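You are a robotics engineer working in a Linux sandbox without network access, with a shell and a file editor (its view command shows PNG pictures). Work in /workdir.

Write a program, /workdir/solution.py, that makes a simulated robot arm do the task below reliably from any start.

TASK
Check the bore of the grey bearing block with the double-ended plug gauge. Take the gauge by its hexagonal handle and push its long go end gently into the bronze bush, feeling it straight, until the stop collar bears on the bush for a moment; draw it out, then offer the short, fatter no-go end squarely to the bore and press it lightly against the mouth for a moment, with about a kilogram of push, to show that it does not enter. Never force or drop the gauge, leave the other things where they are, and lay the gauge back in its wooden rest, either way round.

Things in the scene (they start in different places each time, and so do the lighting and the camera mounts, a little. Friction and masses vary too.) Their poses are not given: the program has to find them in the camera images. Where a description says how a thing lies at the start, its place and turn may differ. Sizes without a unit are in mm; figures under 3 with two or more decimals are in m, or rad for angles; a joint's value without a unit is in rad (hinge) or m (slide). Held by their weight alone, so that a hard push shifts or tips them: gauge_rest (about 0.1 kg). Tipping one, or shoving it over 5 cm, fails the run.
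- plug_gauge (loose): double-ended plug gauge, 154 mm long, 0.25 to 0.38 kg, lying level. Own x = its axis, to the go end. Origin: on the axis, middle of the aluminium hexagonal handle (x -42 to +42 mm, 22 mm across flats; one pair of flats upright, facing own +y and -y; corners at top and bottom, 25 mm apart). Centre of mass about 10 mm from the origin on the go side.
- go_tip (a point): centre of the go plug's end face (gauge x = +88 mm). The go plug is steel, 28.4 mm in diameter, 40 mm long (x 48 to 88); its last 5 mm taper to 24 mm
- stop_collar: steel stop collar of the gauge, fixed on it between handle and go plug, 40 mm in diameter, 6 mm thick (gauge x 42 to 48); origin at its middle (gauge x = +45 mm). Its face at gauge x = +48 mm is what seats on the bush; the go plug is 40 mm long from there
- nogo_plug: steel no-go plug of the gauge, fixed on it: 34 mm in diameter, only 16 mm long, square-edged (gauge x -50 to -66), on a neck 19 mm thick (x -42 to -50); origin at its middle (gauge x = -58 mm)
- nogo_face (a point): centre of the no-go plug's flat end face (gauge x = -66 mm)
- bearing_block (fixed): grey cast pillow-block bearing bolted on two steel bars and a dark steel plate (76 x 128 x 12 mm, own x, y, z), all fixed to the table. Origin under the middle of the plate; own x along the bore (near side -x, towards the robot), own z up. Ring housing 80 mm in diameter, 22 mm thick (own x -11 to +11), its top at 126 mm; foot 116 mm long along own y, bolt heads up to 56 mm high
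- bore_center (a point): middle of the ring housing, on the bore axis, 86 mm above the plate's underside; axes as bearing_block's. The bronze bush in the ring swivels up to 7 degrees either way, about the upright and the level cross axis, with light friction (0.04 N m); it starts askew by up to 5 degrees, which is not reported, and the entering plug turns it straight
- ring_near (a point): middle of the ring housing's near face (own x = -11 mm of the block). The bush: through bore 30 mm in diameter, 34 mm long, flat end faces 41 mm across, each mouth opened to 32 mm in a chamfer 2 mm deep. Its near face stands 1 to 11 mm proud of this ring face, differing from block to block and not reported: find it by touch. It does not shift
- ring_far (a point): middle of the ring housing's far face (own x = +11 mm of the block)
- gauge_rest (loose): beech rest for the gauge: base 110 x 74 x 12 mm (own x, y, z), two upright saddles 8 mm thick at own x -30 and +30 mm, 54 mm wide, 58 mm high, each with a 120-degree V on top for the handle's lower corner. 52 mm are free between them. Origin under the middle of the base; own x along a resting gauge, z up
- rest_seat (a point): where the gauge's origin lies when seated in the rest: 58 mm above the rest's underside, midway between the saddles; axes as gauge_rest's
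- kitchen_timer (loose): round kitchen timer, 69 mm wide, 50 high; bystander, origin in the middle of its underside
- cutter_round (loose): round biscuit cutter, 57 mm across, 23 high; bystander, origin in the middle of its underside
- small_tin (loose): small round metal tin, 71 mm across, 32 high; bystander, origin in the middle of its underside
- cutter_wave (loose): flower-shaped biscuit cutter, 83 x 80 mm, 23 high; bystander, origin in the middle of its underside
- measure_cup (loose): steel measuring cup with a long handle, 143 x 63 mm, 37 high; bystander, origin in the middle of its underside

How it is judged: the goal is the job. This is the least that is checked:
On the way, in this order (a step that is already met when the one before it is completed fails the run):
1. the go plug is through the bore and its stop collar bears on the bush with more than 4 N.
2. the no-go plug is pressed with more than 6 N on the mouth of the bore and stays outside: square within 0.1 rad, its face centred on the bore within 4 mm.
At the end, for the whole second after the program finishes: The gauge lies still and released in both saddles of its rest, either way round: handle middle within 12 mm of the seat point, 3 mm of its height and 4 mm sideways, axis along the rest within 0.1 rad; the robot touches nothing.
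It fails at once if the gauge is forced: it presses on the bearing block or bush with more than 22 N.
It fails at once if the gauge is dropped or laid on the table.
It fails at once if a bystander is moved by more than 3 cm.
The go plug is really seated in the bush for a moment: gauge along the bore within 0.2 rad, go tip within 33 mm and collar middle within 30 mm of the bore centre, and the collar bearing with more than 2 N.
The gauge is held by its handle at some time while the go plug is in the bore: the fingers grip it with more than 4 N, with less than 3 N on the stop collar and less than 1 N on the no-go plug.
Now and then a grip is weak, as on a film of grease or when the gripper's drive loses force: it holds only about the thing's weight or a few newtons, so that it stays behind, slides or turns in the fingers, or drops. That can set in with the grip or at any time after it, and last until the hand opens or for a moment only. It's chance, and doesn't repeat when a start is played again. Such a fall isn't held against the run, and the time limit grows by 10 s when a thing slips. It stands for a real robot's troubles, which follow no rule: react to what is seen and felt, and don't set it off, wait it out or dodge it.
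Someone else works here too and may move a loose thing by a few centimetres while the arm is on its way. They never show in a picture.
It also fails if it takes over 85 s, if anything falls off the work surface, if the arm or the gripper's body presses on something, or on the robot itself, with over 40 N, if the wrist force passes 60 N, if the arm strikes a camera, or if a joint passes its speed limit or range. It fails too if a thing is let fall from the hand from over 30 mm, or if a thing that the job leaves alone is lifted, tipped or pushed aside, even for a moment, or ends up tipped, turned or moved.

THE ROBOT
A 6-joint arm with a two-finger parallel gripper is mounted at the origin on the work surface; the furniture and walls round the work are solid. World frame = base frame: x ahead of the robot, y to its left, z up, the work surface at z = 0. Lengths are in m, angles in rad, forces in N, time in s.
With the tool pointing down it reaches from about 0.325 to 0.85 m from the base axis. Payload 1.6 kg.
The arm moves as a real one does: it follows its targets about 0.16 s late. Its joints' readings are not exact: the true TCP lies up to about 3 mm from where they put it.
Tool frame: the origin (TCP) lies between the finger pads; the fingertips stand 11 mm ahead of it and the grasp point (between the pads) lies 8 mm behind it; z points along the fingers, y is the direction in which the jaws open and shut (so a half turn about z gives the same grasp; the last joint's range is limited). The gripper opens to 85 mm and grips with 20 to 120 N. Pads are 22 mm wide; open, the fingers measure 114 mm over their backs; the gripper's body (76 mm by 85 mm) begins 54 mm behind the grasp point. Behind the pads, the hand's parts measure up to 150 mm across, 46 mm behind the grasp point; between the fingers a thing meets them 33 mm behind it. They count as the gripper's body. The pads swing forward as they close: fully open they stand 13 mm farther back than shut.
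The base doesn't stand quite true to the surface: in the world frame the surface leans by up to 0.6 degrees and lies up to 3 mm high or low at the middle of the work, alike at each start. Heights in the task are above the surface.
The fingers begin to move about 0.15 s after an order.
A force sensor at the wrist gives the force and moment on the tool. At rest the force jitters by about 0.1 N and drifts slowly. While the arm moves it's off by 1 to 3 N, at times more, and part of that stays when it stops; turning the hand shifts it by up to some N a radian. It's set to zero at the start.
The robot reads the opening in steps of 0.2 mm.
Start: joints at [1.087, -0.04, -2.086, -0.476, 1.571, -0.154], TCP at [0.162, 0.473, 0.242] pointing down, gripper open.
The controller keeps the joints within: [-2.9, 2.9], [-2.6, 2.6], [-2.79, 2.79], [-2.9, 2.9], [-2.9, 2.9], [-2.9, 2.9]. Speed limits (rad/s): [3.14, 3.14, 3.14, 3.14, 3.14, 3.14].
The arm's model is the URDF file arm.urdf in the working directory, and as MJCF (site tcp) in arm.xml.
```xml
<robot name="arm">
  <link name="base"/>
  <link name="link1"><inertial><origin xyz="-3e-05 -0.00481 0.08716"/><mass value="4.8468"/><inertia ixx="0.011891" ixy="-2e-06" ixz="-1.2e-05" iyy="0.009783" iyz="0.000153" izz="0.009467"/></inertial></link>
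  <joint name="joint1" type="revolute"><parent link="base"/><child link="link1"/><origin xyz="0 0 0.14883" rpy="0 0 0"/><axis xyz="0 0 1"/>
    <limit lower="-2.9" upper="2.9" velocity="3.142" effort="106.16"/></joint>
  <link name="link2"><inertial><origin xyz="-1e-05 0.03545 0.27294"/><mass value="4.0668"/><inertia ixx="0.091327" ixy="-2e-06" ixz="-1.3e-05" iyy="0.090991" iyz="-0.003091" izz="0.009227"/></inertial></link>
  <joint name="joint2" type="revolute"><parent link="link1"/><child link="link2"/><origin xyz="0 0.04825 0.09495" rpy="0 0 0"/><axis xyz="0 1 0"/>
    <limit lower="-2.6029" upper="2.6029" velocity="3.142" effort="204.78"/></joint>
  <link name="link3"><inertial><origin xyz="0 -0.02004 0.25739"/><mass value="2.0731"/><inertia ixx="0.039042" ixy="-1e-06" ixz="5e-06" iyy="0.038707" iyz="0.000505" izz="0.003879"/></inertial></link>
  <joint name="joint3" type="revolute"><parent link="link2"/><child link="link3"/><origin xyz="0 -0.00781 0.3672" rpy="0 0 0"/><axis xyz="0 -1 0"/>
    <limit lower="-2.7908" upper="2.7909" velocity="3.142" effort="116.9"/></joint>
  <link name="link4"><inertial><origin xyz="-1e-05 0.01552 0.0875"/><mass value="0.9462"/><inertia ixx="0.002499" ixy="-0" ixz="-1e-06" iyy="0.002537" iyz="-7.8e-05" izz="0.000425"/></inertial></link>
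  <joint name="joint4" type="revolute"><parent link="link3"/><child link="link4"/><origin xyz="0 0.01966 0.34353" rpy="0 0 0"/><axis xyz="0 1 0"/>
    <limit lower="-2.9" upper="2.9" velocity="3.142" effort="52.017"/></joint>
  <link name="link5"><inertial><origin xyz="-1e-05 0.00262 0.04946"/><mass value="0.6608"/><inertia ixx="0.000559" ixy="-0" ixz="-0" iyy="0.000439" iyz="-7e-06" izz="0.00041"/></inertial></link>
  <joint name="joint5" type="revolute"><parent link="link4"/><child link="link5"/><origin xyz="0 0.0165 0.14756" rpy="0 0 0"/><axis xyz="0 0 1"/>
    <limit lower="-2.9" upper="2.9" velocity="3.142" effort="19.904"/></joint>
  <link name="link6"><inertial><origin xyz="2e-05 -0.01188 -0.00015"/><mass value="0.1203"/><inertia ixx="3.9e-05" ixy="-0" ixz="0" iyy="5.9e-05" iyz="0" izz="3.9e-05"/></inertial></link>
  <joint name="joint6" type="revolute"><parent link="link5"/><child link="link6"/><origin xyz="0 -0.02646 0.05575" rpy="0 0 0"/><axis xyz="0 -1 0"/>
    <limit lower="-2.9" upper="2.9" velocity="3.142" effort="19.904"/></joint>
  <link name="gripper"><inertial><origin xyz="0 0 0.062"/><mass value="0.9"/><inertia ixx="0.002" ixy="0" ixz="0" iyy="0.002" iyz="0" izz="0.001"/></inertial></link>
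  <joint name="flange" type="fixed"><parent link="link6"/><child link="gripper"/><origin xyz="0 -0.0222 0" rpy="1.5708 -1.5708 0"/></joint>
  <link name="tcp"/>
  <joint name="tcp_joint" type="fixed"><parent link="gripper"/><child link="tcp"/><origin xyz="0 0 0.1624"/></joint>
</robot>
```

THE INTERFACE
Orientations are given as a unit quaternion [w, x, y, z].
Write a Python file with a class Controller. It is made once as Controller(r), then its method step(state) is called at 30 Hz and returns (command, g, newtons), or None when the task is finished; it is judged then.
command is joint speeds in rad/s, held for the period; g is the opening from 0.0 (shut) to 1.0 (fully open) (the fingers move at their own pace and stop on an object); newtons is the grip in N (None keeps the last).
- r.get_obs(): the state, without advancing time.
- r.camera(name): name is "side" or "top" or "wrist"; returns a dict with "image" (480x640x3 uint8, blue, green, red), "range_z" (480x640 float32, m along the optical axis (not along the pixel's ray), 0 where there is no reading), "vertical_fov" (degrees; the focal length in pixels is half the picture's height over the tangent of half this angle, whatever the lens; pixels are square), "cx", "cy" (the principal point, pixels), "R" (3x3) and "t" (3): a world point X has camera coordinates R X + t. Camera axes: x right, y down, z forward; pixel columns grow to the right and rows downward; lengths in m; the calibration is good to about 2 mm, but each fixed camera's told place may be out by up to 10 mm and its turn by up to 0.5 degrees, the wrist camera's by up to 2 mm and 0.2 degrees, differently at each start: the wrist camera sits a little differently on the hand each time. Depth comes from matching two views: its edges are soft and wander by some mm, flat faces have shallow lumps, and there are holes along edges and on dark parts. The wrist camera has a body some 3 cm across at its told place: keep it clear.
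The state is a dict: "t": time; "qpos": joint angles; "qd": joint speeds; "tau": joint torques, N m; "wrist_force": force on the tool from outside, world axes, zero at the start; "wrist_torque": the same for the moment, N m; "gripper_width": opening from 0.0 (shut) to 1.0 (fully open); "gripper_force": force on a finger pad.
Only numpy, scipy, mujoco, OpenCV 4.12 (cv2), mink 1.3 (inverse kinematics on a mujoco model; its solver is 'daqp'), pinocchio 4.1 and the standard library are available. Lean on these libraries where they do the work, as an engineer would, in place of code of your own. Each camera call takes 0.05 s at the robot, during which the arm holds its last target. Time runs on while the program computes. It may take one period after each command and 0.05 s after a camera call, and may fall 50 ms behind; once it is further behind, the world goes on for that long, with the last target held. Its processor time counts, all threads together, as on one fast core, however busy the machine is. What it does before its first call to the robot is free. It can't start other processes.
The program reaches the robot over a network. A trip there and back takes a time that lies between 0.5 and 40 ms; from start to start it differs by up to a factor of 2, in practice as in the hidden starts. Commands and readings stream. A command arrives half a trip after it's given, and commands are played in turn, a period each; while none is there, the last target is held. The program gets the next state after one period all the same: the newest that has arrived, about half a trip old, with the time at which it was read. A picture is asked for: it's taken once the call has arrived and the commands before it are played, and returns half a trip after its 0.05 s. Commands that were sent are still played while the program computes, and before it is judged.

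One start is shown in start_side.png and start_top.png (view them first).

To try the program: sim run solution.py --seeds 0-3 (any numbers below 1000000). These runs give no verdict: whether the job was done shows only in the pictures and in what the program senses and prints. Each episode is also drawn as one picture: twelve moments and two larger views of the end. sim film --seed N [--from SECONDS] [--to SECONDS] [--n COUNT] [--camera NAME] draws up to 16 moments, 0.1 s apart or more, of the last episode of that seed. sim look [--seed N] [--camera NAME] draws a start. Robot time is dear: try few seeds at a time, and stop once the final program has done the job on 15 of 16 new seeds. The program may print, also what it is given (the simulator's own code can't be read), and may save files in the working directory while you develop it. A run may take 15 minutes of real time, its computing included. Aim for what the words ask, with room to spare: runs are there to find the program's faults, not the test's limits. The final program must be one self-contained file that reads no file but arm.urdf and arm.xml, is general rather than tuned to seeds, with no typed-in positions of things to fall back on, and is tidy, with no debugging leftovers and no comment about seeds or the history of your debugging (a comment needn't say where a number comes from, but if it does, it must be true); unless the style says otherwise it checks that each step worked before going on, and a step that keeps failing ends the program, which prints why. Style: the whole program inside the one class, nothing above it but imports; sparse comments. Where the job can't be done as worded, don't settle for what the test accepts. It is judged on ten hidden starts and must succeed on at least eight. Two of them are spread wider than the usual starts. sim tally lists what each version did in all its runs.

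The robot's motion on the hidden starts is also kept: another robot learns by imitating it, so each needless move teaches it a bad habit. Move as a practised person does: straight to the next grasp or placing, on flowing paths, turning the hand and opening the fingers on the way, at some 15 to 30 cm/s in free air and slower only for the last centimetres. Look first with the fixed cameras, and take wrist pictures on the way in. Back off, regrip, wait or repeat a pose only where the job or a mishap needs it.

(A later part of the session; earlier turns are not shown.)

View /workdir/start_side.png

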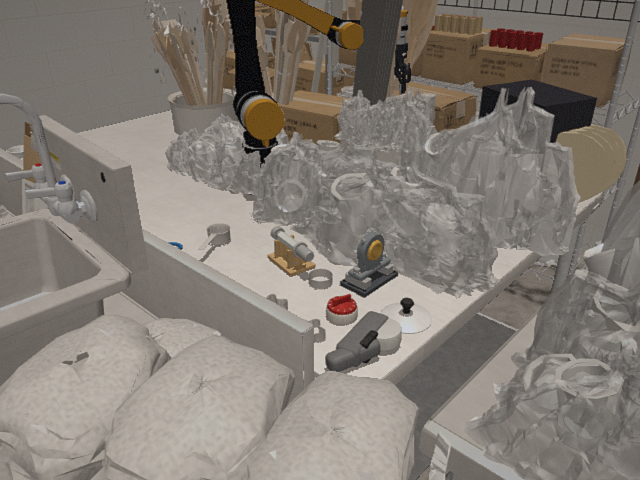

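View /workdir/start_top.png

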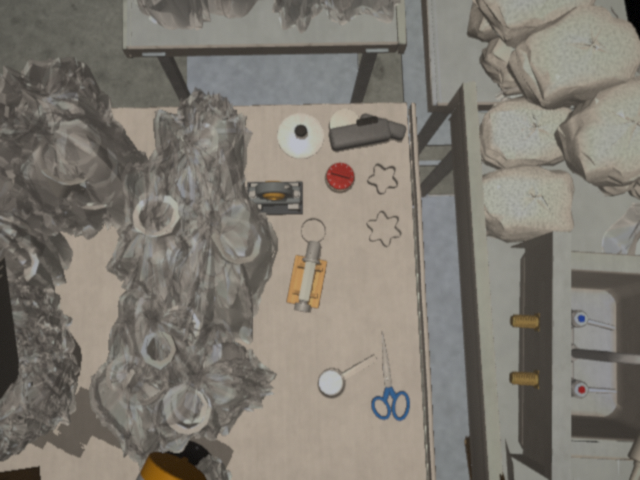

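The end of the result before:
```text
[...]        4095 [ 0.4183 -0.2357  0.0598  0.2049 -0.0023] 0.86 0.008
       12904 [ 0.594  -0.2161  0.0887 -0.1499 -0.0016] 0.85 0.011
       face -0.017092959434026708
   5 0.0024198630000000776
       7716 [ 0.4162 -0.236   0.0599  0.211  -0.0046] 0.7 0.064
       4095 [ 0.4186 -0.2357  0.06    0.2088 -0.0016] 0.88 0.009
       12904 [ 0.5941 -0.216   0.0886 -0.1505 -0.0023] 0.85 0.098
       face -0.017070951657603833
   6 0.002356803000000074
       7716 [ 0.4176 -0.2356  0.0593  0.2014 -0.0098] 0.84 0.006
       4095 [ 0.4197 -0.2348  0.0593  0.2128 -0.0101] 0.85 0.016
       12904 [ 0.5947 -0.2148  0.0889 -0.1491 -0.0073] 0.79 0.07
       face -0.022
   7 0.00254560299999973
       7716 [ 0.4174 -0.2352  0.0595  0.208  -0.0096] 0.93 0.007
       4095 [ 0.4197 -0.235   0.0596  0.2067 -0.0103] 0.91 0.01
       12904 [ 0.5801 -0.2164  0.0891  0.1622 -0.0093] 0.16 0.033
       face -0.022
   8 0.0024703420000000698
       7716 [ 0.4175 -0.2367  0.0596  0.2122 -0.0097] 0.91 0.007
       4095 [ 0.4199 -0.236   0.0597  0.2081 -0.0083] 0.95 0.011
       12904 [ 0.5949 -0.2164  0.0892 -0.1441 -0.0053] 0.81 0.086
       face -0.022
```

```bash
cd /workdir; python - <<'E'
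s=open('/workdir/solution.py').read()
a=s.index('        self.seat = self.first_sight');b=s.index('        yield np.zeros(6)')
s=s[:a]+'''        loaded_rest = np.vstack([self.rest_shape, self.gauge_shape])
        self.seat = self.gauge = self.first_sight(views, loaded_rest, (0.0, 0.04), self.SEAT_HEIGHT, (0, np.pi))
        self.bore = self.first_sight(views, self.block_shape, (0.072, 0.12), self.BORE_HEIGHT, (0,))
        if self.seat is None or self.bore is None:
            raise self.Failure("the fixed cameras do not show both the rest and the bearing block")
'''+s[b:]
s=s.replace("band, height):","band, height, headings):").replace("for yaw in (-0.4, 0.0, 0.4):","for yaw in np.add.outer(headings, (-0.4, 0.0, 0.4)).ravel():")
s=s.replace("0.85)","0.75)").replace("beech, 0.8)","beech, 0.75)")
open('/workdir/solution.py','w').write(s)
E
OMP_NUM_THREADS=1 python dev/t1.py | grep '^[0-9]'
cat > dev/tail.py <<'E'


import os, pickle, time
np.set_printoptions(precision=4, suppress=True, linewidth=170)
Base = Controller
class Controller(Base):
    def __init__(s, r):
        s.log=[]; s.pics=[]; cam=r.camera
        def camera(n):
            c=cam(n); s.pics.append((n,s.state['t'],c)); return c
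        super().__init__(SimpleNamespace(camera=camera))
    def P(s,T): return np.r_[T[:3,3],s.heading(T),-T[2,0]]
    def step(s, st):
        try: c=super().step(st)
        except Exception:
            import traceback; traceback.print_exc(); c=None
        if s.target is not None: s.log.append((st,s.target.copy(),s.tcp,s.bore))
        if c is None or st['t']>84.5 and st['t']<84.54:
            pickle.dump((s.log,s.pics),open('/workdir/dev/log_%d.pkl'%os.getpid(),'wb')); print('LOG',os.getpid())
        return c
    def locate(s,v,shape,*a):
        p,sc=yield from super().locate(v,shape,*a)
        if p is not None: print('%.1f'%s.state['t'],'gauge' if shape is s.gauge_shape else 'rest' if shape is s.rest_shape else 'block',s.P(p),'%.2f'%sc)
        return p,sc
    def check_hold(s,*a,**k):
        x=yield from super().check_hold(*a,**k)
        print('     hold',s.P(s.in_hand),'bias %.4f w %.4f gf %.1f'%(s.camera_bias,s.width(),s.state['gripper_force'])); return x
    def press(s,*a):
        t=s.state['t'];x0=s.tcp[:3,3].copy(); n=len(s.log); z=np.mean(s.forces,0)
        x=yield from super().press(*a)
        F=np.array([l[0]['wrist_force']-z for l in s.log[n:]])@s.bore[:3,:3]
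        print('PRESS %.1f-%.1f'%(t,s.state['t']),x,'face %.4f'%s.face,'moved',(s.tcp[:3,3]-x0)@s.bore[:3,:3],'peak',abs(F).max(0).round(1),'end',F[-10:].mean(0).round(1)); return x
E
cat > dev/run.sh <<'E'
cd /workdir; cat solution.py dev/tail.py $2 > dev/logged.py; sim run dev/logged.py --seeds $1 > dev/out.txt
python - <<'P'
import re,os
for l in open('/workdir/dev/out.txt'):
    m=re.match(r'seed (\d+):',l)
    if m: s=m[1]
    m=re.search(r'LOG (\d+)',l)
    if m and os.path.exists(f'/workdir/dev/log_{m[1]}.pkl'): os.rename(f'/workdir/dev/log_{m[1]}.pkl',f'/workdir/dev/r{s}.pkl')
P
cat dev/out.txt >> dev/all.txt; cat dev/out.txt
E
cat > dev/pl.py <<'E'
import sys;from u import *
log,_=pickle.load(open(f'/workdir/dev/r{sys.argv[1]}.pkl','rb'))
a,b=map(float,sys.argv[2:4]);log=[l for l in log if a<=l[0]['t']<=b];B=log[-1][3];A=B[:3,:3]
t=np.array([l[0]['t'] for l in log]);p=np.array([l[2][:3,3] for l in log])
plot(t,[('F',[l[0]['wrist_force']@A for l in log]),('p mm',(p-B[:3,3])@A*1e3),('target-meas mm',np.clip([(l[1][:3]-l[2][:3,3])@A*1e3 for l in log],-4,4)),('speed',np.linalg.norm(np.gradient(p,axis=0),axis=1)/np.gradient(t)),('grip',[(l[0]['gripper_width']*85,l[0]['gripper_force']) for l in log])],'/workdir/dev/p.png')
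E
bash dev/run.sh 0; python dev/pl.py 0 0 99
```

View /workdir/dev/p.png

```text
4095 12904 7716
0 [ 0.4144 -0.3697  0.0651 -0.0206 -0.0078] -0.02056449299631201 [ 0.562  -0.2653  0.09    0.2801 -0.0022] 0.309635737
1 [ 0.4921 -0.3228  0.0603 -0.0074 -0.0073] -0.007393999641420564 [ 0.6129 -0.2408  0.0921  0.2894 -0.0104] 0.30525809199999987
2 [ 0.3859 -0.3295  0.051  -0.2381 -0.0127] -0.23813822410420393 [ 0.6185 -0.2464  0.085  -0.2286 -0.0128] 0.32768981900000016
3 [ 0.4338 -0.2614  0.0479 -0.0416 -0.0128] -0.04162917982168567 [ 0.5961 -0.3062  0.0778  0.2074 -0.0127] 0.32479753499999986
4 [ 0.4684 -0.2941  0.0523 -0.1721 -0.0058] -0.17208657971958974 [ 0.6239 -0.2329  0.0809 -0.2421 -0.0054] 0.27104949300000003
5 [ 0.4799 -0.2912  0.0573  0.1841 -0.0071] 0.18406480664487185 [ 0.6165 -0.2076  0.087   0.1478 -0.007 ] 0.29294987699999986
6 [ 0.4416 -0.2635  0.0556 -0.0798 -0.015 ] -0.07976817824498222 [ 0.5705 -0.2938  0.0864 -0.0516 -0.0151] 0.2722821050000004
7 [ 0.4186 -0.2348  0.0623  0.2235 -0.0182] 0.22351885794190568 [ 0.5958 -0.2169  0.0935 -0.0878 -0.0164] 0.28709041199999996
seed 0: ran (32.3 s, 0.28 s of it while the program computed)
  peaks (forces smoothed over 0.04 s; joint_speed as a share of its limit): {'wrist_N': 9.56, 'joint_speed': 0.54}
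  printed:
    4.8 rest [ 0.4088 -0.3688  0.0611  0.025  -0.0059] 0.86
    4.8 gauge [ 0.409  -0.3683  0.0607  0.0064 -0.0048] 0.76
    5.6 rest [ 0.4092 -0.3694  0.0608  0.0255 -0.0053] 0.84
    5.6 gauge [ 0.4093 -0.3693  0.0604  0.0125 -0.006 ] 0.88
    8.5 gauge [ 0.4407 -0.3358  0.1155  0.3025 -0.0079] 0.91
         hold [-0.0106  0.     -0.0031  0.     -0.0077] bias 0.0012 w 0.0202 gf 80.2
    8.5 block [ 0.564  -0.2674  0.0901  0.3125 -0.007 ] 0.85
    9.5 gauge [ 0.4556 -0.3039  0.091   0.3181 -0.0054] 0.91
         hold [-0.0105  0.     -0.0031  0.     -0.0105] bias 0.0012 w 0.0202 gf 80.1
    9.5 block [ 0.5644 -0.2671  0.0899  0.3128 -0.0074] 0.77
    PRESS 9.5-18.0 0.039904587177580705 face -0.0206 moved [ 0.0462 -0.     -0.0023] peak [8.3 2.3 3.5] end [-8.2  1.2  0.3]
    go 0.039904587177580705
    19.5 gauge [ 0.4464 -0.3064  0.0887  0.3124 -0.0083] 0.91
         hold [-0.0107  0.     -0.0031  0.     -0.0091] bias 0.0013 w 0.0202 gf 80.1
    PRESS 22.5-25.9 0.003144640255632658 face -0.0207 moved [ 0.0085 -0.0013 -0.0005] peak [9.8 0.8 1.9] end [-9.5  0.   1.8]
    nogo 0.003144640255632658
    27.2 gauge [ 0.4132 -0.3669  0.0921 -3.0951  0.007 ] 0.92
         hold [-0.0105  0.     -0.0031  0.     -0.0099] bias 0.0012 w 0.0202 gf 80.1
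    27.6 rest [ 0.4105 -0.37    0.0604 -0.0215 -0.0066] 0.75
    31.0 rest [ 0.4111 -0.371   0.0606 -0.0172 -0.0077] 0.90
    31.0 gauge [ 0.4116 -0.371   0.0602  3.1274  0.0081] 0.89
    [[-1.      0.003  -0.0004  0.0005]
     [-0.003  -1.     -0.      0.    ]
     [-0.0004 -0.      1.     -0.0004]
     [ 0.      0.      0.      1.    ]]
    Bore checked: the go end enters to its collar, the no-go end does not.
    LOG 1310
seed 0 drawn, picture: /workdir/pics/film_11_0.png
1 run
```

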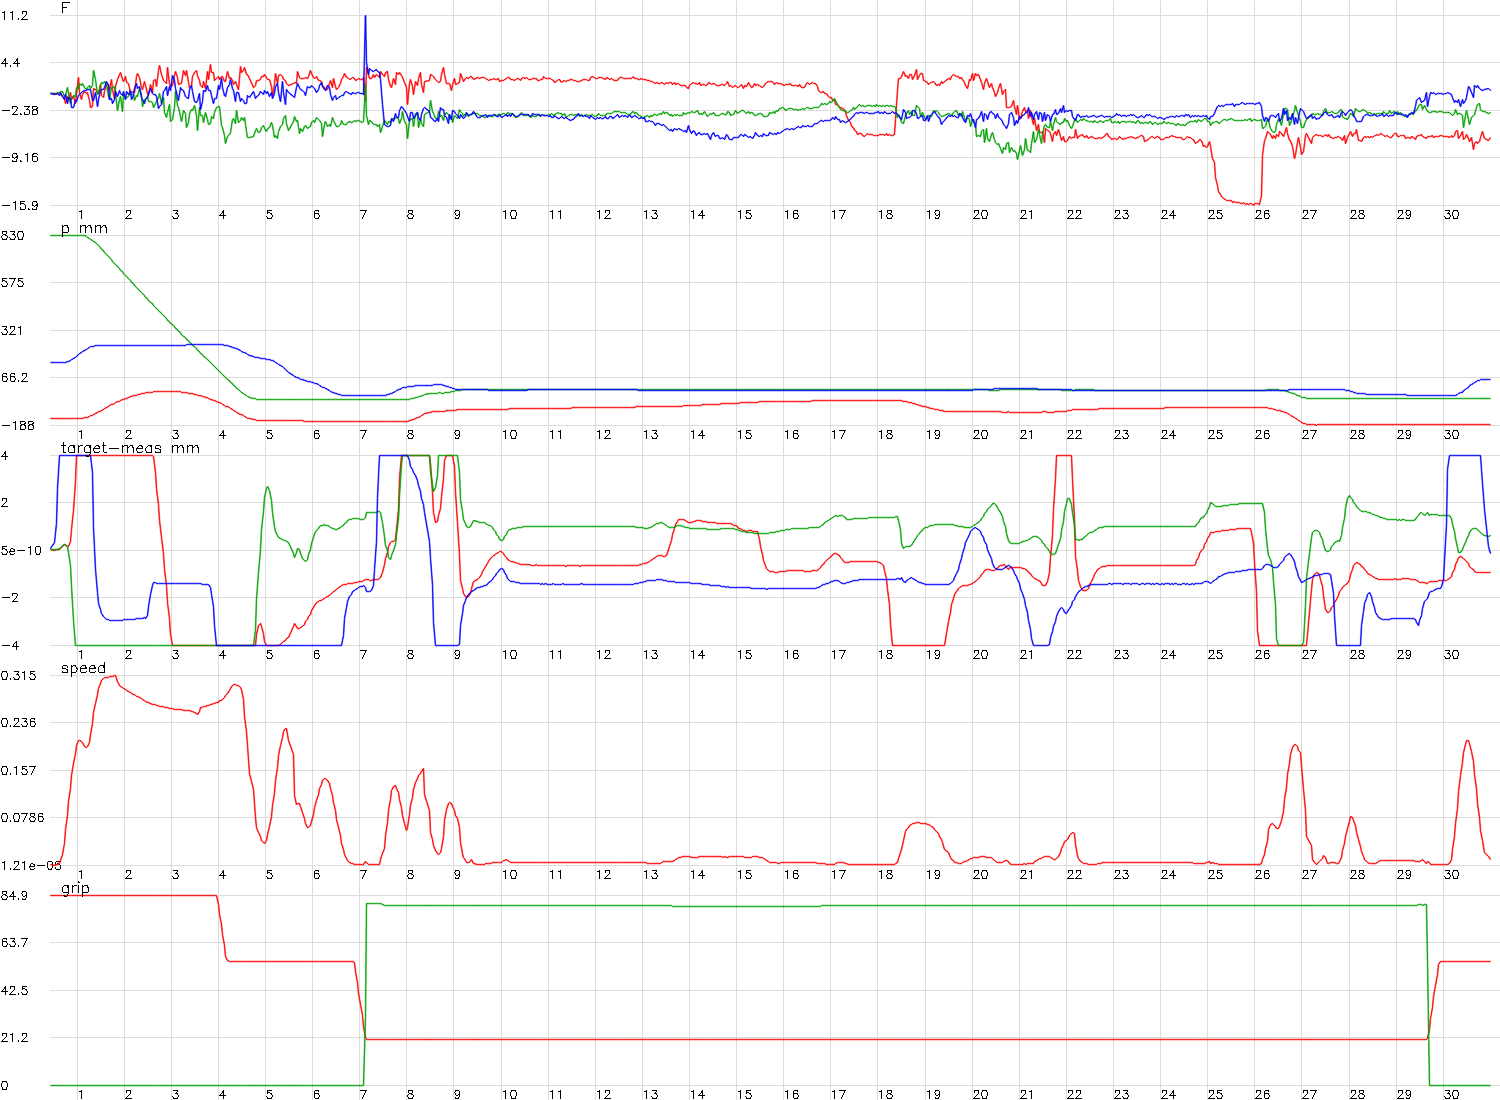

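```bash
cd /workdir; cat > dev/edit1.py <<'EOF'
s=open('/workdir/solution.py').read()
def between(a,b,new):
    global s
    i=s.index(a);j=s.index(b,i);s=s[:i]+new+s[j:]
def rep(a,b):
    global s
    assert a in s,a
    s=s.replace(a,b)
rep("    GRIP, OPENING, STROKE = 80.0, 0.65, 0.085\n","    START_JOINTS = np.array([1.087, -0.04, -2.086, -0.476, 1.571, -0.154])\n    SOFT_GRIP, FIRM_GRIP, OPENING, JAW_TRAVEL = 25.0, 80.0, 0.55, 0.085\n")
rep('''    class Failure(Exception):
        pass

    class Slip(Exception):
        pass
''','''    class Failure(Exception):
        """Ends the program."""

    class Mishap(Exception):
        """Is put right by taking the gauge afresh."""
''')
rep("        self.opening = 1.0\n","        self.opening, self.grip, self.weak_for = 1.0, self.SOFT_GRIP, 0.0\n")
rep("self.gauge = self.seat = self.bore = self.face = self.in_hand = None\n        self.go_done = self.nogo_done = False",
"self.gauge = self.seat = self.bore = self.in_hand = None\n        self.face, self.face_doubt = -0.022, 0.011\n        self.clutter = np.empty((0, 3))\n        self.trusted_grip = self.bore_seen = self.go_done = self.nogo_done = False")
between("    def job(self)","    def survey",'''    def job(self):
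        yield from self.survey()
        for attempt in range(6):
            try:
                yield from self.recover() if attempt else self.reach_over()
                if not (self.nogo_done and self.is_seated()):
                    yield from self.pick()
                    if not self.go_done:
                        yield from self.check_go()
                    if not self.nogo_done:
                        yield from self.check_nogo()
                    yield from self.lay_down(0.08)
                if not self.is_seated():
                    raise self.Mishap("the gauge does not lie properly in its rest")
                print("Bore checked: the go end enters to its collar, the no-go end does not.")
                return
            except self.Mishap as why:
                print(f"Mishap at {self.state['t']:.1f} s: {why}")
                self.strokes, self.trusted_grip = [], False
        raise self.Failure("too many mishaps")

''')
rep('''        yield np.zeros(6), self.opening, self.GRIP
''','''        yield np.zeros(6), self.opening, self.grip
''')
rep('''        self.ordered.update(self.state["qpos"])
        self.target = self.hand_target(self.tcp)[0]
''','''        # The arm starts sagged a little from its target, to which the commanded speeds are added.
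        at_start = np.allclose(self.state["qpos"], self.START_JOINTS, atol=0.005)
        self.ordered.update(self.START_JOINTS if at_start else self.state["qpos"])
        self.target = self.hand_target(self.ordered.get_transform_frame_to_world("tcp", "site").as_matrix())[0]
''')
between("        self.aim(above, 1.1)","    def offer(",'''        self.aim(above, 1.1)
        yield from self.finish(0.35)
        self.aim(above - self.up(0.05), 0.8)
        yield from self.run(0.15)
        yield from self.find_gauge()

    def pick(self):
        for _ in range(4):
            goal = self.grasp_target()
            change = goal - self.goal()
            self.aim(goal + self.up(max(-change[2], 0.045)))
            if np.linalg.norm(change[:2]) > 0.025 or abs(change[3]) > 0.3:
                yield from self.finish(0.4)
            self.aim(goal + self.up(0.045), 0.8)
            yield from self.finish(0.15)
            before = self.gauge
            yield from self.find_gauge()
            if self.displacement(before, self.gauge) < 0.007:
                break
        else:
            raise self.Mishap("the gauge does not keep still")
        self.aim(self.grasp_target() + self.up(0.045))
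        self.aim(self.goal() - self.up(0.045), 0.8)
        zero = np.mean(self.forces, axis=0)
        for command in self.finish(-0.05):
            if np.linalg.norm(self.forces[-1] - zero) > 10:
                self.target[:3] = self.tcp[:3, 3] + (0, 0, 0.003)
                raise self.Mishap("the fingers met something on the way to the handle")
            yield command
        yield from self.close()
        yield from self.back_out()
        self.aim(self.goal() + self.up(self.bore[2, 3] + 0.012 - self.carried()[2, 3]), 0.65)
        yield from self.finish(0.2 if self.is_seated() else 0.0)
        if self.go_done:
            yield from self.check_hold(self.look("wrist"), 0.008)

    def close(self):
        widths = deque(maxlen=3)
        for _ in range(45):
            self.opening = max(0.0, self.opening - 0.035)
            yield from self.tick()
            widths.append(self.width())
            if self.opening < 0.15 and np.ptp(widths) < 0.0003:
                break
        self.opening, self.grip = 0.0, self.FIRM_GRIP
        yield from self.run(0.1)
        if not 0.018 < self.width() < 0.027:
            raise self.Mishap("the fingers did not close on the handle")
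        self.in_hand = self.centred(np.linalg.inv(self.tcp) @ self.gauge)
        self.trusted_grip, self.weak_for = True, 0.0

    def check_go(self):
        self.aim(self.offer(self.GO_TIP, -0.045) + self.up(0.015), 0.7)
        yield from self.finish(0.1)
        yield from self.sight_bore(0.008)
        for _ in range(3):
            self.aim(self.offer(self.GO_TIP, self.face - 0.005), 0.7)
            yield from self.finish(-0.2)
            yield from self.sight_bore()
            if not self.bore_seen:
                raise self.Failure("the wrist camera does not show the bearing block")
            self.go_done = yield from self.press(self.GO_TIP, self.GO_TIP - self.COLLAR, 9.0)
            if self.go_done:
                collar = self.in_bore(self.COLLAR)
                self.face, self.face_doubt = collar[0], 0.005
                self.bore = self.bore @ self.pose(np.r_[0, self.beyond(collar[1:], 0.0006)])
            yield from self.back_out()
            yield from self.check_hold(self.look("wrist"))
            if self.go_done:
                return
        yield from self.lay_down(0.08)
        raise self.Failure("the go end does not enter to its collar")

    def check_nogo(self):
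        self.aim(self.offer(self.NOGO_FACE, self.face - 0.022), bow=(0, 0, 0.008))
        yield from self.finish(0.45)
        for _ in range(3):
            self.aim(self.offer(self.NOGO_FACE, self.face - 0.007), 0.6)
            yield from self.finish(-0.25)
            yield from self.check_hold(self.look("wrist"))
            borne = yield from self.press(self.NOGO_FACE, 0.0, 10.0)
            yield from self.back_out()
            yield from self.check_hold(self.look("wrist"))
            if borne:
                self.nogo_done = True
                return
        yield from self.lay_down(0.08)
        raise self.Failure("the no-go end does not bear on the mouth of the bore")

    def press(self, end, stop, newtons):
        """Feeds an end of the gauge along the bore by feel; true if it came to bear at the depth `stop`."""
        zero, axes = np.mean(self.forces, axis=0), self.bore[:3, :3]
        bearing = speed = 0.0
        for _ in range(round(14 / self.DT)):
            force = (self.forces[-1] - zero) @ axes
            tip = self.in_bore(end)
            depth, lacking = tip[0] - self.face, newtons + force[0]
            home = depth > stop - 0.006
            bearing = bearing + self.DT if lacking < 1.5 else 0.0
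            if bearing > (0.7 if home else 2.0):
                return home
            if depth > stop + self.face_doubt + 0.003:
                break
            limit = 0.013 if depth > self.face_doubt + 0.005 and tip[0] < stop - 0.025 else 0.005
            speed = min(speed + 0.002, limit * np.clip(lacking / 8, -2, 1))
            # The go plug is led by the bore; the no-go face has no lead and is kept on the axis.
            aside = 0.0005 * self.beyond(force[1:], 2.0) if stop else -1.5 * tip[1:]
            self.target[:3] += axes @ np.r_[speed, aside] * self.DT
            yield from self.tick()
        return False

    def back_out(self):
        """Draws the gauge straight back until both its ends are clear of the bush."""
        gauge = np.linalg.inv(self.bore) @ self.carried()
        ends = gauge[:3, 3] + np.outer((self.GO_TIP, self.NOGO_FACE), gauge[:3, 0])
        front = ends[ends[:, 0].argmax()]
        way = front[0] - self.face + 0.02
        if 0.008 < way < 0.08 and abs(front[1]) < 0.06 and front[2] > -0.015:
            self.aim(self.goal() - np.r_[way * self.bore[:3, 0], 0, 0, 0], 0.2 + 20 * way)
            yield from self.finish(0.2)

    def lay_down(self, rise):
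        self.trusted_grip = False
        droop = self.GO_TIP * abs(self.carried()[2, 0])
        lacking = self.seat[2, 3] + 0.026 + droop - self.carried()[2, 3]
        if lacking > 0.002:
            self.aim(self.goal() + self.up(lacking + 0.005))
            yield from self.finish(0.1)
        for height in (0.03 + droop, 0.14):
            self.aim(self.rest_target() + self.up(height), 0.7)
            yield from self.finish(0.1)
            view = self.look("wrist")
            yield from self.check_hold(view)
            if (yield from self.find_rest(view)):
                break
        else:
            raise self.Failure("the rest is not to be seen")
        goal = self.rest_target() + self.up(0.005)
        change = goal - self.goal()
        self.aim(goal - self.up(change[2]))
        if np.linalg.norm(change[:2]) > 0.006 or abs(change[3]) > 0.1:
            yield from self.finish(0.0)
            yield from self.find_rest(self.look("wrist"))
        self.aim(self.rest_target() + self.up(0.005), 0.6)
        yield from self.finish(-0.1)
        zero = np.mean(self.forces, axis=0)
        for _ in range(45):
            low = (self.tcp @ self.in_hand)[2, 3] < self.seat[2, 3] + 0.003
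            if (self.forces[-1] - zero)[2] > (2.5 if low else 6.0):
                break
            self.target[2] -= 0.008 * self.DT
            yield from self.tick()
        yield from self.let_go(rise)

    def let_go(self, rise):
        if self.in_hand is not None:
            self.gauge, self.in_hand = self.tcp @ self.in_hand, None
        self.opening, self.grip = self.OPENING, self.SOFT_GRIP
        yield from self.run(0.3)
        self.aim(self.goal() + self.up(rise), 0.7)
        yield from self.finish(0.4)
        self.aim(np.r_[self.goal()[:4], 0, 0])
        yield from self.finish(-0.1)
        yield from self.find_gauge()

    def recover(self):
        if self.in_hand is not None:
            yield from self.back_out()
            yield from self.check_hold(self.look("wrist"))
            yield from self.lay_down(0.045)
        else:
            self.aim(self.goal() + self.up(0.02))
            yield from self.let_go(0.03)

    # ---- where the gauge is and where the hand goes

    def is_seated(self):
        gauge = np.linalg.inv(self.seat) @ self.gauge
        return np.all(np.abs(gauge[:3, 3]) < (0.009, 0.003, 0.0025)) and np.linalg.norm(gauge[1:3, 0]) < 0.07

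    def carried(self):
        goal = self.goal()
        return self.pose(goal[:3], goal[3:]) @ self.DOWN @ self.in_hand

    def in_bore(self, x):
        return (np.linalg.inv(self.bore) @ self.tcp @ self.in_hand @ (x, 0, 0, 1))[:3]

    def displacement(self, one, other):
        return max(np.linalg.norm((one - other) @ (x, 0, 0, 1)) for x in (self.GO_TIP, self.NOGO_FACE))

    def centred(self, held):
        """A pose in the hand as the jaws allow it: midway between the pads and along them."""
        yaw = 0.0 if held[0, 0] > 0 else np.pi
        return self.DOWN @ self.pose((held[0, 3], 0, -held[2, 3]), (yaw, np.arcsin(held[2, 0]), 0))

    def grasp_target(self):
        """The clear grasp nearest to upright and to the balance point, with the camera over the go end."""
        gauge = self.pose(self.gauge[:3, 3], (self.heading(self.gauge), -np.arcsin(self.gauge[2, 0]), 0))
        sink = 0.005 if gauge[2, 3] > self.seat[2, 3] - 0.03 else 0.001
        solid = np.vstack([self.placed(self.block_shape[::5], self.bore), self.placed(self.rest_shape[::5], self.seat)])
        options = sorted((abs(x - self.BALANCE) * 400 + 20 * abs(pitch) + 30 * abs(roll) + 5 * yaw, x, yaw, pitch, roll)
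                         for x in (self.BALANCE, 0.0, 0.02, -0.012, -0.024) for yaw in (0, np.pi)
                         for pitch, roll in ((0, 0), (0.3, 0), (-0.3, 0), (0, 0.3), (0, -0.3)))
        best, least = None, np.inf
        for cost, x, *angles in options:
            if cost >= least:
                break
            hand = gauge @ self.pose((x, 0, 0.015 * abs(angles[2]) - sink), angles) @ self.DOWN
            cost += 0.2 * self.in_the_way(hand, self.clutter)
            if cost < least and not self.in_the_way(hand, solid):
                target, within = self.hand_target(hand)
                if within:
                    best, least = target, cost
        if best is None:
            raise self.Failure("the hand cannot get at the gauge's handle")
        return best

    @staticmethod
    def in_the_way(hand, points):
        x, y, z = ((points - hand[:3, 3]) @ hand[:3, :3]).T
        fingers = (np.abs(x) < 0.0135) & (np.abs(y) < 0.036) & (z < 0.011)
        body = (np.abs(x) < np.where(z < -0.058, 0.042, 0.022)) & (np.abs(y) < 0.07) & (z < -0.028)
        return np.count_nonzero(fingers | body)

''')
between("    def rest_target","    def hand_target",'''    def rest_target(self):
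        """Seats the gauge the way round that needs least turning and keeps the hand off the block."""
        block, options = self.placed(self.block_shape[::10], self.bore), []
        grip = np.linalg.inv(self.in_hand)
        shift = np.clip(-self.beyond(grip[0, 3], 0.012), -0.006, 0.006)
        for turn in (np.eye(4), self.HALF_TURN):
            hand = self.seat @ turn @ self.pose((shift, 0, 0)) @ grip
            target, within = self.hand_target(hand)
            options.append(((not within, self.in_the_way(hand, block), abs(target[3] - self.target[3])), target))
        return min(options, key=lambda option: option[0])[1]

''')
rep('''        yield speeds, self.opening, self.GRIP
''','''        yield speeds, self.opening, self.grip
        if self.in_hand is not None:
            self.feel_grip()

    def feel_grip(self):
        if self.width() < 0.014:
            self.gauge, self.in_hand = self.tcp @ self.in_hand, None
            raise self.Mishap("the gauge slipped out of the fingers")
        self.weak_for = self.weak_for + self.DT if self.state["gripper_force"] < 12 else 0.0
        if self.trusted_grip and self.weak_for > 0.5:
            raise self.Mishap("the grip has gone weak")
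''')
rep("self.STROKE","self.JAW_TRAVEL")
rep('''    # ---- finding things
''','''    @staticmethod
    def placed(shape, pose):
        return shape[:, :3] @ pose[:3, :3].T + pose[:3, 3]

    @staticmethod
    def beyond(value, band):
        return value - np.clip(value, -band, band)

    # ---- finding things
''')
rep('''        points = self.facing(view, shape[::3], pose, 0.3)[:, :3]
        points = (points @ pose[:3, :3].T + pose[:3, 3] - view.eye) @ view.axes.T
''','''        points = (self.placed(self.facing(view, shape[::3], pose, 0.3), pose) - view.eye) @ view.axes.T
''')
between("    def find_gauge","    # ---- pictures",'''    def find_gauge(self):
        """Looks from where the hand is, then from higher up, then over where the top camera shows it."""
        for attempt in range(3):
            if attempt:
                bars = self.bars(self.look("top")) if attempt == 2 else iter(())
                place = next(bars, self.gauge)[:2, 3]
                self.aim(np.r_[self.goal()[:2], 0.22, self.goal()[3], 0, 0])
                yield from self.finish(0.3)
                self.aim(np.r_[place, self.goal()[2:]])
                yield from self.finish(0.0)
            view = self.look("wrist")
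            yield from self.find_rest(view)
            seats = sorted((self.seat, self.seat @ self.HALF_TURN), key=lambda s: -s[:3, 0] @ self.gauge[:3, 0])
            metal = ~view.warm & (view.height > 0.008)
            pose, score = yield from self.locate(view, self.gauge_shape, chain(seats, [self.gauge], self.bars(view)),
                                                 self.FREE, metal, 0.75)
            if score > 0.65:
                self.gauge = pose
                low = view.points[metal & (view.height < 0.055)][::4]
                self.clutter = low[np.linalg.norm((low - pose[:3, 3]) @ pose[:3, 1:3], axis=1) > 0.024]
                return
        raise self.Failure("the gauge is not to be seen")

    def bars(self, view):
        """Trial poses of the gauge, along the straightest narrow ridges near where it last was."""
        near = np.linalg.norm(view.points[:, :2] - self.gauge[:2, 3], axis=1) < 0.25
        raised = view.points[near & ~view.warm & (view.height > 0.02) & (view.height < 0.125)]
        if len(raised) < 30:
            return
        raised = raised[np.unique(np.rint(raised / 0.004) @ (1, 1e3, 1e6), return_index=True)[1]]
        a, b = raised[np.random.default_rng(0).integers(len(raised), size=(2, 60000))]
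        pairs = (np.abs(np.linalg.norm(b - a, axis=1) - 0.11) < 0.03) & (np.abs(b - a)[:, 2] < 0.07)
        middle, axis = ((a + b) / 2)[pairs][:4000], (b - a)[pairs][:4000]
        axis /= np.linalg.norm(axis, axis=1, keepdims=True)
        tree = cKDTree(raised)

        def filled(points):
            return np.isfinite(tree.query(points, distance_upper_bound=0.008)[0]).mean(axis=1)

        line = middle[:, None] + axis[:, None] * np.linspace(-0.066, 0.066, 9)[:, None]
        side = 0.032 * np.cross(axis, (0, 0, 1))[:, None]
        merit = filled(line)
        whole = merit > 0.7
        for offset in (side[whole], -side[whole], side[whole] / 2 + (0, 0, 0.025), (0, 0, 0.025) - side[whole] / 2):
            merit[whole] -= filled(line[whole] + offset)
        for _ in range(3):
            if not whole.any():
                return
            best = np.flatnonzero(whole)[merit[whole].argmax()]
            whole &= np.linalg.norm(middle - middle[best], axis=1) > 0.04
            for shift, (x, y, z) in product((-0.011, -0.026, 0.004), (axis[best], -axis[best])):
                yield self.pose(middle[best], (np.arctan2(y, x), -np.arcsin(z), 0)) @ self.pose((shift, 0, -0.011))

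    def sight_bore(self, leeway=0.003):
        view = self.look("wrist")
        yield from self.check_hold(view, leeway)
        starts = (self.standing(view, self.bore[:3, 3] + back * self.bore[:3, 0],
                                self.heading(self.bore) + turn, self.BORE_HEIGHT)
                  for back in (0, -0.015, 0.015) for turn in (0, 0.25, -0.25))
        gauge = view.tcp @ self.in_hand
        local = (view.points - gauge[:3, 3]) @ gauge[:3, :3]
        on_gauge = (local[:, 0] < self.GO_TIP + 0.003) & (np.linalg.norm(local[:, 1:], axis=1) < 0.02)
        pose, score = yield from self.locate(view, self.block_shape, starts, self.STANDING,
                                             ~view.warm & ~on_gauge & (view.height > 0.006), 0.7)
        if score < 0.55:
            return
        self.bore, self.bore_seen = pose, True
        bronze = (view.points[view.warm] - pose[:3, 3]) @ pose[:3, :3]
        bronze = bronze[(np.hypot(bronze[:, 1], bronze[:, 2]) < 0.022) & (np.abs(bronze[:, 0] + 0.017) < 0.009)]
        if len(bronze) > 20:
            self.face, self.face_doubt = np.clip(np.percentile(bronze[:, 0], 20), -0.022, -0.012), 0.003

    def check_hold(self, view, leeway=0.003):
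        """Measures how the gauge lies in the fingers; a grip in which it has moved is no longer trusted."""
        starts = (view.tcp @ self.pose((0, 0, 0), (0, pitch, 0)) @ self.in_hand @ self.pose((slide, 0, 0))
                  for slide in (0, -0.018, 0.018, 0.036) for pitch in (0, 0.3, -0.3, 0.65, -0.65))
        pose, score = yield from self.locate(view, self.gauge_shape, starts, self.FREE, ~view.warm & ~view.dark, 0.8)
        if score < 0.5:
            if self.trusted_grip:
                raise self.Mishap("the gauge does not show in the fingers")
            return
        seen = np.linalg.inv(view.tcp) @ pose
        before, self.in_hand = self.in_hand, self.centred(seen)
        if not self.trusted_grip:
            return
        if self.displacement(before, self.in_hand) > leeway:
            raise self.Mishap("the gauge has moved in the fingers")
        # The jaws centre the handle, so what is seen to one side is the camera's own error.
        aside = seen[1, 3] + 0.05 * seen[1, 0] * np.sign(seen[0, 0])
        self.camera_bias += aside
        view.points -= aside * view.tcp[:3, 1]
        view.eye -= aside * view.tcp[:3, 1]

''')
rep("from types","from itertools import chain, product\nfrom types")
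open('/workdir/solution.py','w').write(s)
EOF
python dev/edit1.py && bash dev/run.sh 4-7
```

```text
seed 4: ran (31.32 s, 0.23 s of it while the program computed)
  peaks (forces smoothed over 0.04 s; joint_speed as a share of its limit): {'wrist_N': 10.94, 'joint_speed': 0.54}
  printed:
    4.5 rest [ 0.4757 -0.2931  0.0582 -0.1932 -0.0026] 0.87
    4.5 gauge [ 0.4785 -0.2939  0.058  -0.1803  0.0013] 0.80
    5.3 rest [ 0.476  -0.2938  0.0585 -0.1901 -0.0031] 0.86
    5.3 gauge [ 0.4789 -0.2945  0.0584 -0.179   0.0004] 0.92
    8.0 gauge [ 0.4877 -0.2327  0.0957 -0.1426 -0.0011] 0.93
         hold [-0.0085  0.     -0.0051  0.     -0.0019] bias 0.0005 w 0.0204 gf 79.6
    8.0 block [ 0.6305 -0.2315  0.0875 -0.2336 -0.0005] 0.85
    9.0 gauge [ 0.5182 -0.2045  0.0874 -0.2341  0.0017] 0.92
         hold [-0.0085  0.     -0.0052  0.     -0.004 ] bias 0.0005 w 0.0204 gf 79.5
    9.1 block [ 0.6309 -0.2312  0.0876 -0.2348 -0.0025] 0.82
    PRESS 9.1-18.7 True face -0.0121 moved [ 0.0553 -0.0004 -0.0008] peak [10.6  3.   6.1] end [-9.2 -2.2  5.9]
    20.0 gauge [ 0.5197 -0.2045  0.0887 -0.2301  0.0028] 0.94
         hold [-0.0085  0.     -0.0053  0.     -0.0046] bias 0.0005 w 0.0204 gf 79.5
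    23.1 gauge [ 0.5448 -0.211   0.0866  2.9061 -0.0016] 0.81
         hold [-0.0059  0.     -0.0052  0.     -0.0011] bias 0.0008 w 0.0204 gf 79.6
    PRESS 23.1-25.8 True face -0.0123 moved [ 0.0077 -0.0004 -0.0004] peak [10.   1.1  1.9] end [-9.4  0.9  1.7]
    26.5 gauge [ 0.5493 -0.2114  0.0879  2.8986 -0.0166] 0.84
         hold [-0.0075  0.     -0.005   0.      0.0104] bias 0.0010 w 0.0204 gf 79.5
    27.2 gauge [ 0.4877 -0.2795  0.0892  2.9436  0.014 ] 0.93
         hold [-0.0084  0.     -0.0052  0.     -0.0032] bias 0.0010 w 0.0204 gf 79.6
    27.3 rest [ 0.4756 -0.2942  0.0584 -0.1637 -0.0055] 0.76
    30.0 rest [ 0.4762 -0.2949  0.0583 -0.1679 -0.0052] 0.86
    30.0 gauge [ 0.4757 -0.2946  0.0582  2.9733  0.0069] 0.90
    Bore checked: the go end enters to its collar, the no-go end does not.
    LOG 1364
seed 5: ran (27.42 s, 0.24 s of it while the program computed)
  peaks (forces smoothed over 0.04 s; joint_speed as a share of its limit): {'wrist_N': 10.95, 'joint_speed': 0.53}
  printed:
    4.5 rest [ 0.4815 -0.2907  0.0607  0.2284 -0.0074] 0.83
    4.6 gauge [ 0.4808 -0.2909  0.0603  0.2192 -0.0071] 0.80
    5.3 rest [ 0.482  -0.2906  0.0602  0.2276 -0.0076] 0.84
    5.4 gauge [ 0.4811 -0.2913  0.0599  0.223  -0.0047] 0.91
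    8.0 gauge [ 0.484  -0.2468  0.1003  0.1918 -0.0032] 0.91
         hold [-0.009   0.     -0.0049  0.     -0.0043] bias 0.0012 w 0.0204 gf 79.9
    8.1 block [ 0.6193 -0.2009  0.0893  0.1516 -0.0065] 0.83
    9.1 gauge [ 0.5058 -0.2174  0.0884  0.1511 -0.0065] 0.93
         hold [-0.0087  0.     -0.0049  0.     -0.0045] bias 0.0012 w 0.0204 gf 79.9
    9.2 block [ 0.6192 -0.1987  0.0894  0.1532 -0.0063] 0.76
    PRESS 9.2-15.8 True face -0.0217 moved [ 0.0455 -0.0014 -0.0007] peak [11.4  1.1  3.9] end [-10.8   0.7   3.7]
    17.1 gauge [ 0.4973 -0.2192  0.0888  0.1532 -0.0044] 0.90
         hold [-0.0091  0.     -0.0049  0.     -0.0056] bias 0.0012 w 0.0204 gf 79.9
    20.0 gauge [ 0.5258 -0.2151  0.0879 -2.9886  0.0041] 0.93
         hold [-0.0089  0.     -0.0048  0.     -0.0028] bias 0.0012 w 0.0204 gf 79.9
    PRESS 20.0-22.2 True face -0.0214 moved [ 0.0048 -0.0003 -0.0005] peak [10.   1.4  1.8] end [-9.3 -1.3  1.1]
    22.8 gauge [ 0.525  -0.2123  0.0892 -2.9836  0.0027] 0.92
         hold [-0.0089  0.     -0.0048  0.     -0.0014] bias 0.0011 w 0.0204 gf 79.9
    23.5 gauge [ 0.4891 -0.2725  0.0913 -2.936   0.009 ] 0.93
         hold [-0.0091  0.     -0.0049  0.     -0.0049] bias 0.0011 w 0.0204 gf 79.9
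    23.5 rest [ 0.4779 -0.2906  0.06    0.2663 -0.0073] 0.75
    26.1 rest [ 0.4784 -0.2903  0.0601  0.2596 -0.0079] 0.86
    26.1 gauge [ 0.4776 -0.2903  0.0598 -2.8892  0.0094] 0.88
    Bore checked: the go end enters to its collar, the no-go end does not.
    LOG 1365
seed 6: ran (29.16 s, 0.28 s of it while the program computed)
  peaks (forces smoothed over 0.04 s; joint_speed as a share of its limit): {'wrist_N': 10.4, 'joint_speed': 0.54}
  printed:
    4.4 rest [ 0.4315 -0.2653  0.0606 -0.0847 -0.0041] 0.90
    4.5 gauge [ 0.4329 -0.2655  0.0607 -0.0898 -0.003 ] 0.81
    5.2 rest [ 0.4319 -0.266   0.0608 -0.0832 -0.0038] 0.91
    5.2 gauge [ 0.433  -0.2658  0.0609 -0.088  -0.003 ] 0.92
    7.9 gauge [ 0.4378 -0.2773  0.0998 -0.1025 -0.0075] 0.94
         hold [-0.0084  0.     -0.0052  0.     -0.0045] bias 0.0011 w 0.0202 gf 80.0
    7.9 block [ 0.5638 -0.3005  0.0893 -0.0595 -0.0039] 0.83
    8.9 gauge [ 0.456  -0.2937  0.0885 -0.0605 -0.0048] 0.93
         hold [-0.0083  0.     -0.0051  0.     -0.0029] bias 0.0010 w 0.0202 gf 80.0
    9.0 block [ 0.5637 -0.3007  0.0894 -0.0637 -0.004 ] 0.82
    PRESS 9.0-16.6 True face -0.0139 moved [ 0.046  -0.0001 -0.0006] peak [10.2  2.8  5. ] end [-9.3 -1.1  4.8]
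    17.9 gauge [ 0.4483 -0.2928  0.0895 -0.055  -0.0047] 0.93
         hold [-0.0085  0.     -0.0051  0.     -0.0032] bias 0.0011 w 0.0202 gf 80.0
    20.9 gauge [ 0.4767 -0.2947  0.0884  3.0767  0.0049] 0.93
         hold [-0.0083  0.     -0.0051  0.     -0.0036] bias 0.0012 w 0.0202 gf 80.0
    PRESS 20.9-23.8 True face -0.0139 moved [ 0.0086 -0.0007 -0.0007] peak [10.4  2.4  2. ] end [-9.6 -1.9  1.1]
    24.4 gauge [ 0.4763 -0.2917  0.0897  3.081   0.0064] 0.93
         hold [-0.0085  0.     -0.0052  0.     -0.0049] bias 0.0011 w 0.0202 gf 80.0
    25.1 gauge [ 0.4397 -0.2723  0.0907  3.0662  0.0015] 0.93
         hold [-0.0082  0.     -0.0052  0.     -0.0029] bias 0.0011 w 0.0202 gf 80.0
    25.1 rest [ 0.4326 -0.2655  0.0609 -0.0866 -0.0054] 0.88
    27.8 rest [ 0.433  -0.2657  0.0608 -0.0823 -0.006 ] 0.91
    27.9 gauge [ 0.4331 -0.2656  0.0608  3.058   0.0074] 0.91
    Bore checked: the go end enters to its collar, the no-go end does not.
    LOG 1366
seed 7: ran (48.87 s, 0.21 s of it while the program computed)
  peaks (forces smoothed over 0.04 s; joint_speed as a share of its limit): {'wrist_N': 10.42, 'joint_speed': 0.55}
  printed:
    4.2 rest [ 0.4158 -0.2354  0.0592  0.1975 -0.0052] 0.84
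    4.2 gauge [ 0.4173 -0.2352  0.0591  0.2092 -0.0052] 0.85
    5.0 rest [ 0.4161 -0.2359  0.0596  0.2072 -0.0047] 0.90
    5.0 gauge [ 0.4184 -0.2352  0.0596  0.2114 -0.0023] 0.91
    7.7 gauge [ 0.4463 -0.2158  0.1071  0.0022 -0.0025] 0.93
         hold [-0.0084  0.     -0.0052  0.     -0.0005] bias -0.0002 w 0.0204 gf 79.7
    7.9 block [ 0.594  -0.2159  0.0884 -0.1415 -0.0038] 0.77
    8.9 gauge [ 0.4798 -0.1994  0.0882 -0.1394  0.002 ] 0.92
         hold [-0.0085  0.     -0.0055  0.     -0.006 ] bias -0.0002 w 0.0204 gf 79.7
    8.9 block [ 0.5945 -0.2161  0.0888 -0.1488 -0.0021] 0.78
    PRESS 8.9-17.0 True face -0.0170 moved [ 0.0504 -0.0004 -0.0004] peak [10.1  1.6  6.8] end [-9.1 -1.3  6.4]
    18.3 gauge [ 0.4763 -0.1956  0.0925 -0.1706  0.0355] 0.87
    Mishap at 18.3 s: the gauge has moved in the fingers
    18.4 gauge [ 0.4735 -0.1977  0.0902 -0.1463  0.0066] 0.91
         hold [-0.0085  0.     -0.0058  0.     -0.01  ] bias -0.0002 w 0.0204 gf 79.7
    19.1 gauge [ 0.4295 -0.2273  0.0894  0.1235 -0.0081] 0.94
         hold [-0.0084  0.     -0.0053  0.     -0.0016] bias -0.0002 w 0.0204 gf 79.8
    19.1 rest [ 0.4161 -0.2345  0.0597  0.1917 -0.0047] 0.84
    21.7 rest [ 0.4158 -0.235   0.0596  0.1924 -0.0047] 0.83
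    21.7 gauge [ 0.4159 -0.235   0.0598  0.1936 -0.0018] 0.92
    22.5 rest [ 0.4158 -0.2347  0.0596  0.1936 -0.005 ] 0.84
    22.5 gauge [ 0.4158 -0.235   0.0598  0.1927 -0.0018] 0.94
    24.6 gauge [ 0.4145 -0.2332  0.0773  0.1949  0.0022] 0.93
         hold [-0.0087  0.     -0.005   0.     -0.0008] bias -0.0003 w 0.0209 gf 49.2
    27.8 gauge [ 0.5049 -0.2021  0.0881  2.9993  0.0031] 0.89
         hold [-0.0087  0.     -0.0052  0.     -0.0024] bias -0.0000 w 0.0209 gf 47.4
    PRESS 27.8-32.1 True face -0.0173 moved [ 0.015   0.0003 -0.001 ] peak [9.3 1.6 1.2] end [-9.2  1.4  0.7]
    32.8 gauge [ 0.4979 -0.2002  0.0849  2.9993  0.0353] 0.89
    Mishap at 32.8 s: the gauge has moved in the fingers
    32.9 gauge [ 0.4923 -0.2     0.0851  3.0018  0.0356] 0.89
         hold [-0.0028  0.     -0.0006  0.     -0.0349] bias -0.0000 w 0.0198 gf 84.7
    33.9 gauge [ 0.4343 -0.2265  0.0929 -3.0314  0.0089] 0.93
         hold [-0.0026  0.     -0.0002  0.     -0.0293] bias -0.0000 w 0.0198 gf 84.7
    33.9 rest [ 0.4167 -0.2345  0.0596  0.1904 -0.0114] 0.88
    36.5 rest [ 0.4171 -0.2344  0.0595  0.1993 -0.0106] 0.90
    36.6 gauge [ 0.4171 -0.2347  0.0597 -2.9479  0.0128] 0.89
    37.3 rest [ 0.4173 -0.2344  0.0596  0.1958 -0.0102] 0.89
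    37.4 gauge [ 0.4173 -0.2347  0.0597 -2.9469  0.0102] 0.89
    39.4 gauge [ 0.4157 -0.233   0.0774 -2.9436  0.0119] 0.93
         hold [-0.0092  0.     -0.0052  0.     -0.0061] bias -0.0001 w 0.0204 gf 79.8
    40.6 gauge [ 0.5048 -0.2023  0.0878  2.9927 -0.0016] 0.89
         hold [-0.0093  0.     -0.005   0.     -0.0029] bias 0.0000 w 0.0204 gf 79.9
    PRESS 40.6-43.6 True face -0.0173 moved [ 0.009   0.     -0.0001] peak [9.9 1.4 1. ] end [-9.2 -1.1  0.6]
    44.2 gauge [ 0.5042 -0.199   0.0901  2.9977  0.0052] 0.87
         hold [-0.0092  0.     -0.0055  0.     -0.009 ] bias 0.0001 w 0.0204 gf 79.8
    44.9 gauge [ 0.4359 -0.2265  0.0896 -3.0298  0.0018] 0.93
         hold [-0.0091  0.     -0.0051  0.     -0.0036] bias 0.0001 w 0.0204 gf 79.9
    44.9 rest [ 0.4168 -0.2346  0.0596  0.1902 -0.0114] 0.83
    47.5 rest [ 0.4171 -0.2344  0.0595  0.1907 -0.0099] 0.90
    47.6 gauge [ 0.4172 -0.2348  0.0595 -2.9495  0.0111] 0.89
    Bore checked: the go end enters to its collar, the no-go end does not.
    LOG 1372
seed 4 drawn, picture: /workdir/pics/film_15_4.png
seed 5 drawn, picture: /workdir/pics/film_15_5.png
seed 6 drawn, picture: /workdir/pics/film_15_6.png
seed 7 drawn, picture: /workdir/pics/film_15_7.png
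4 run
```

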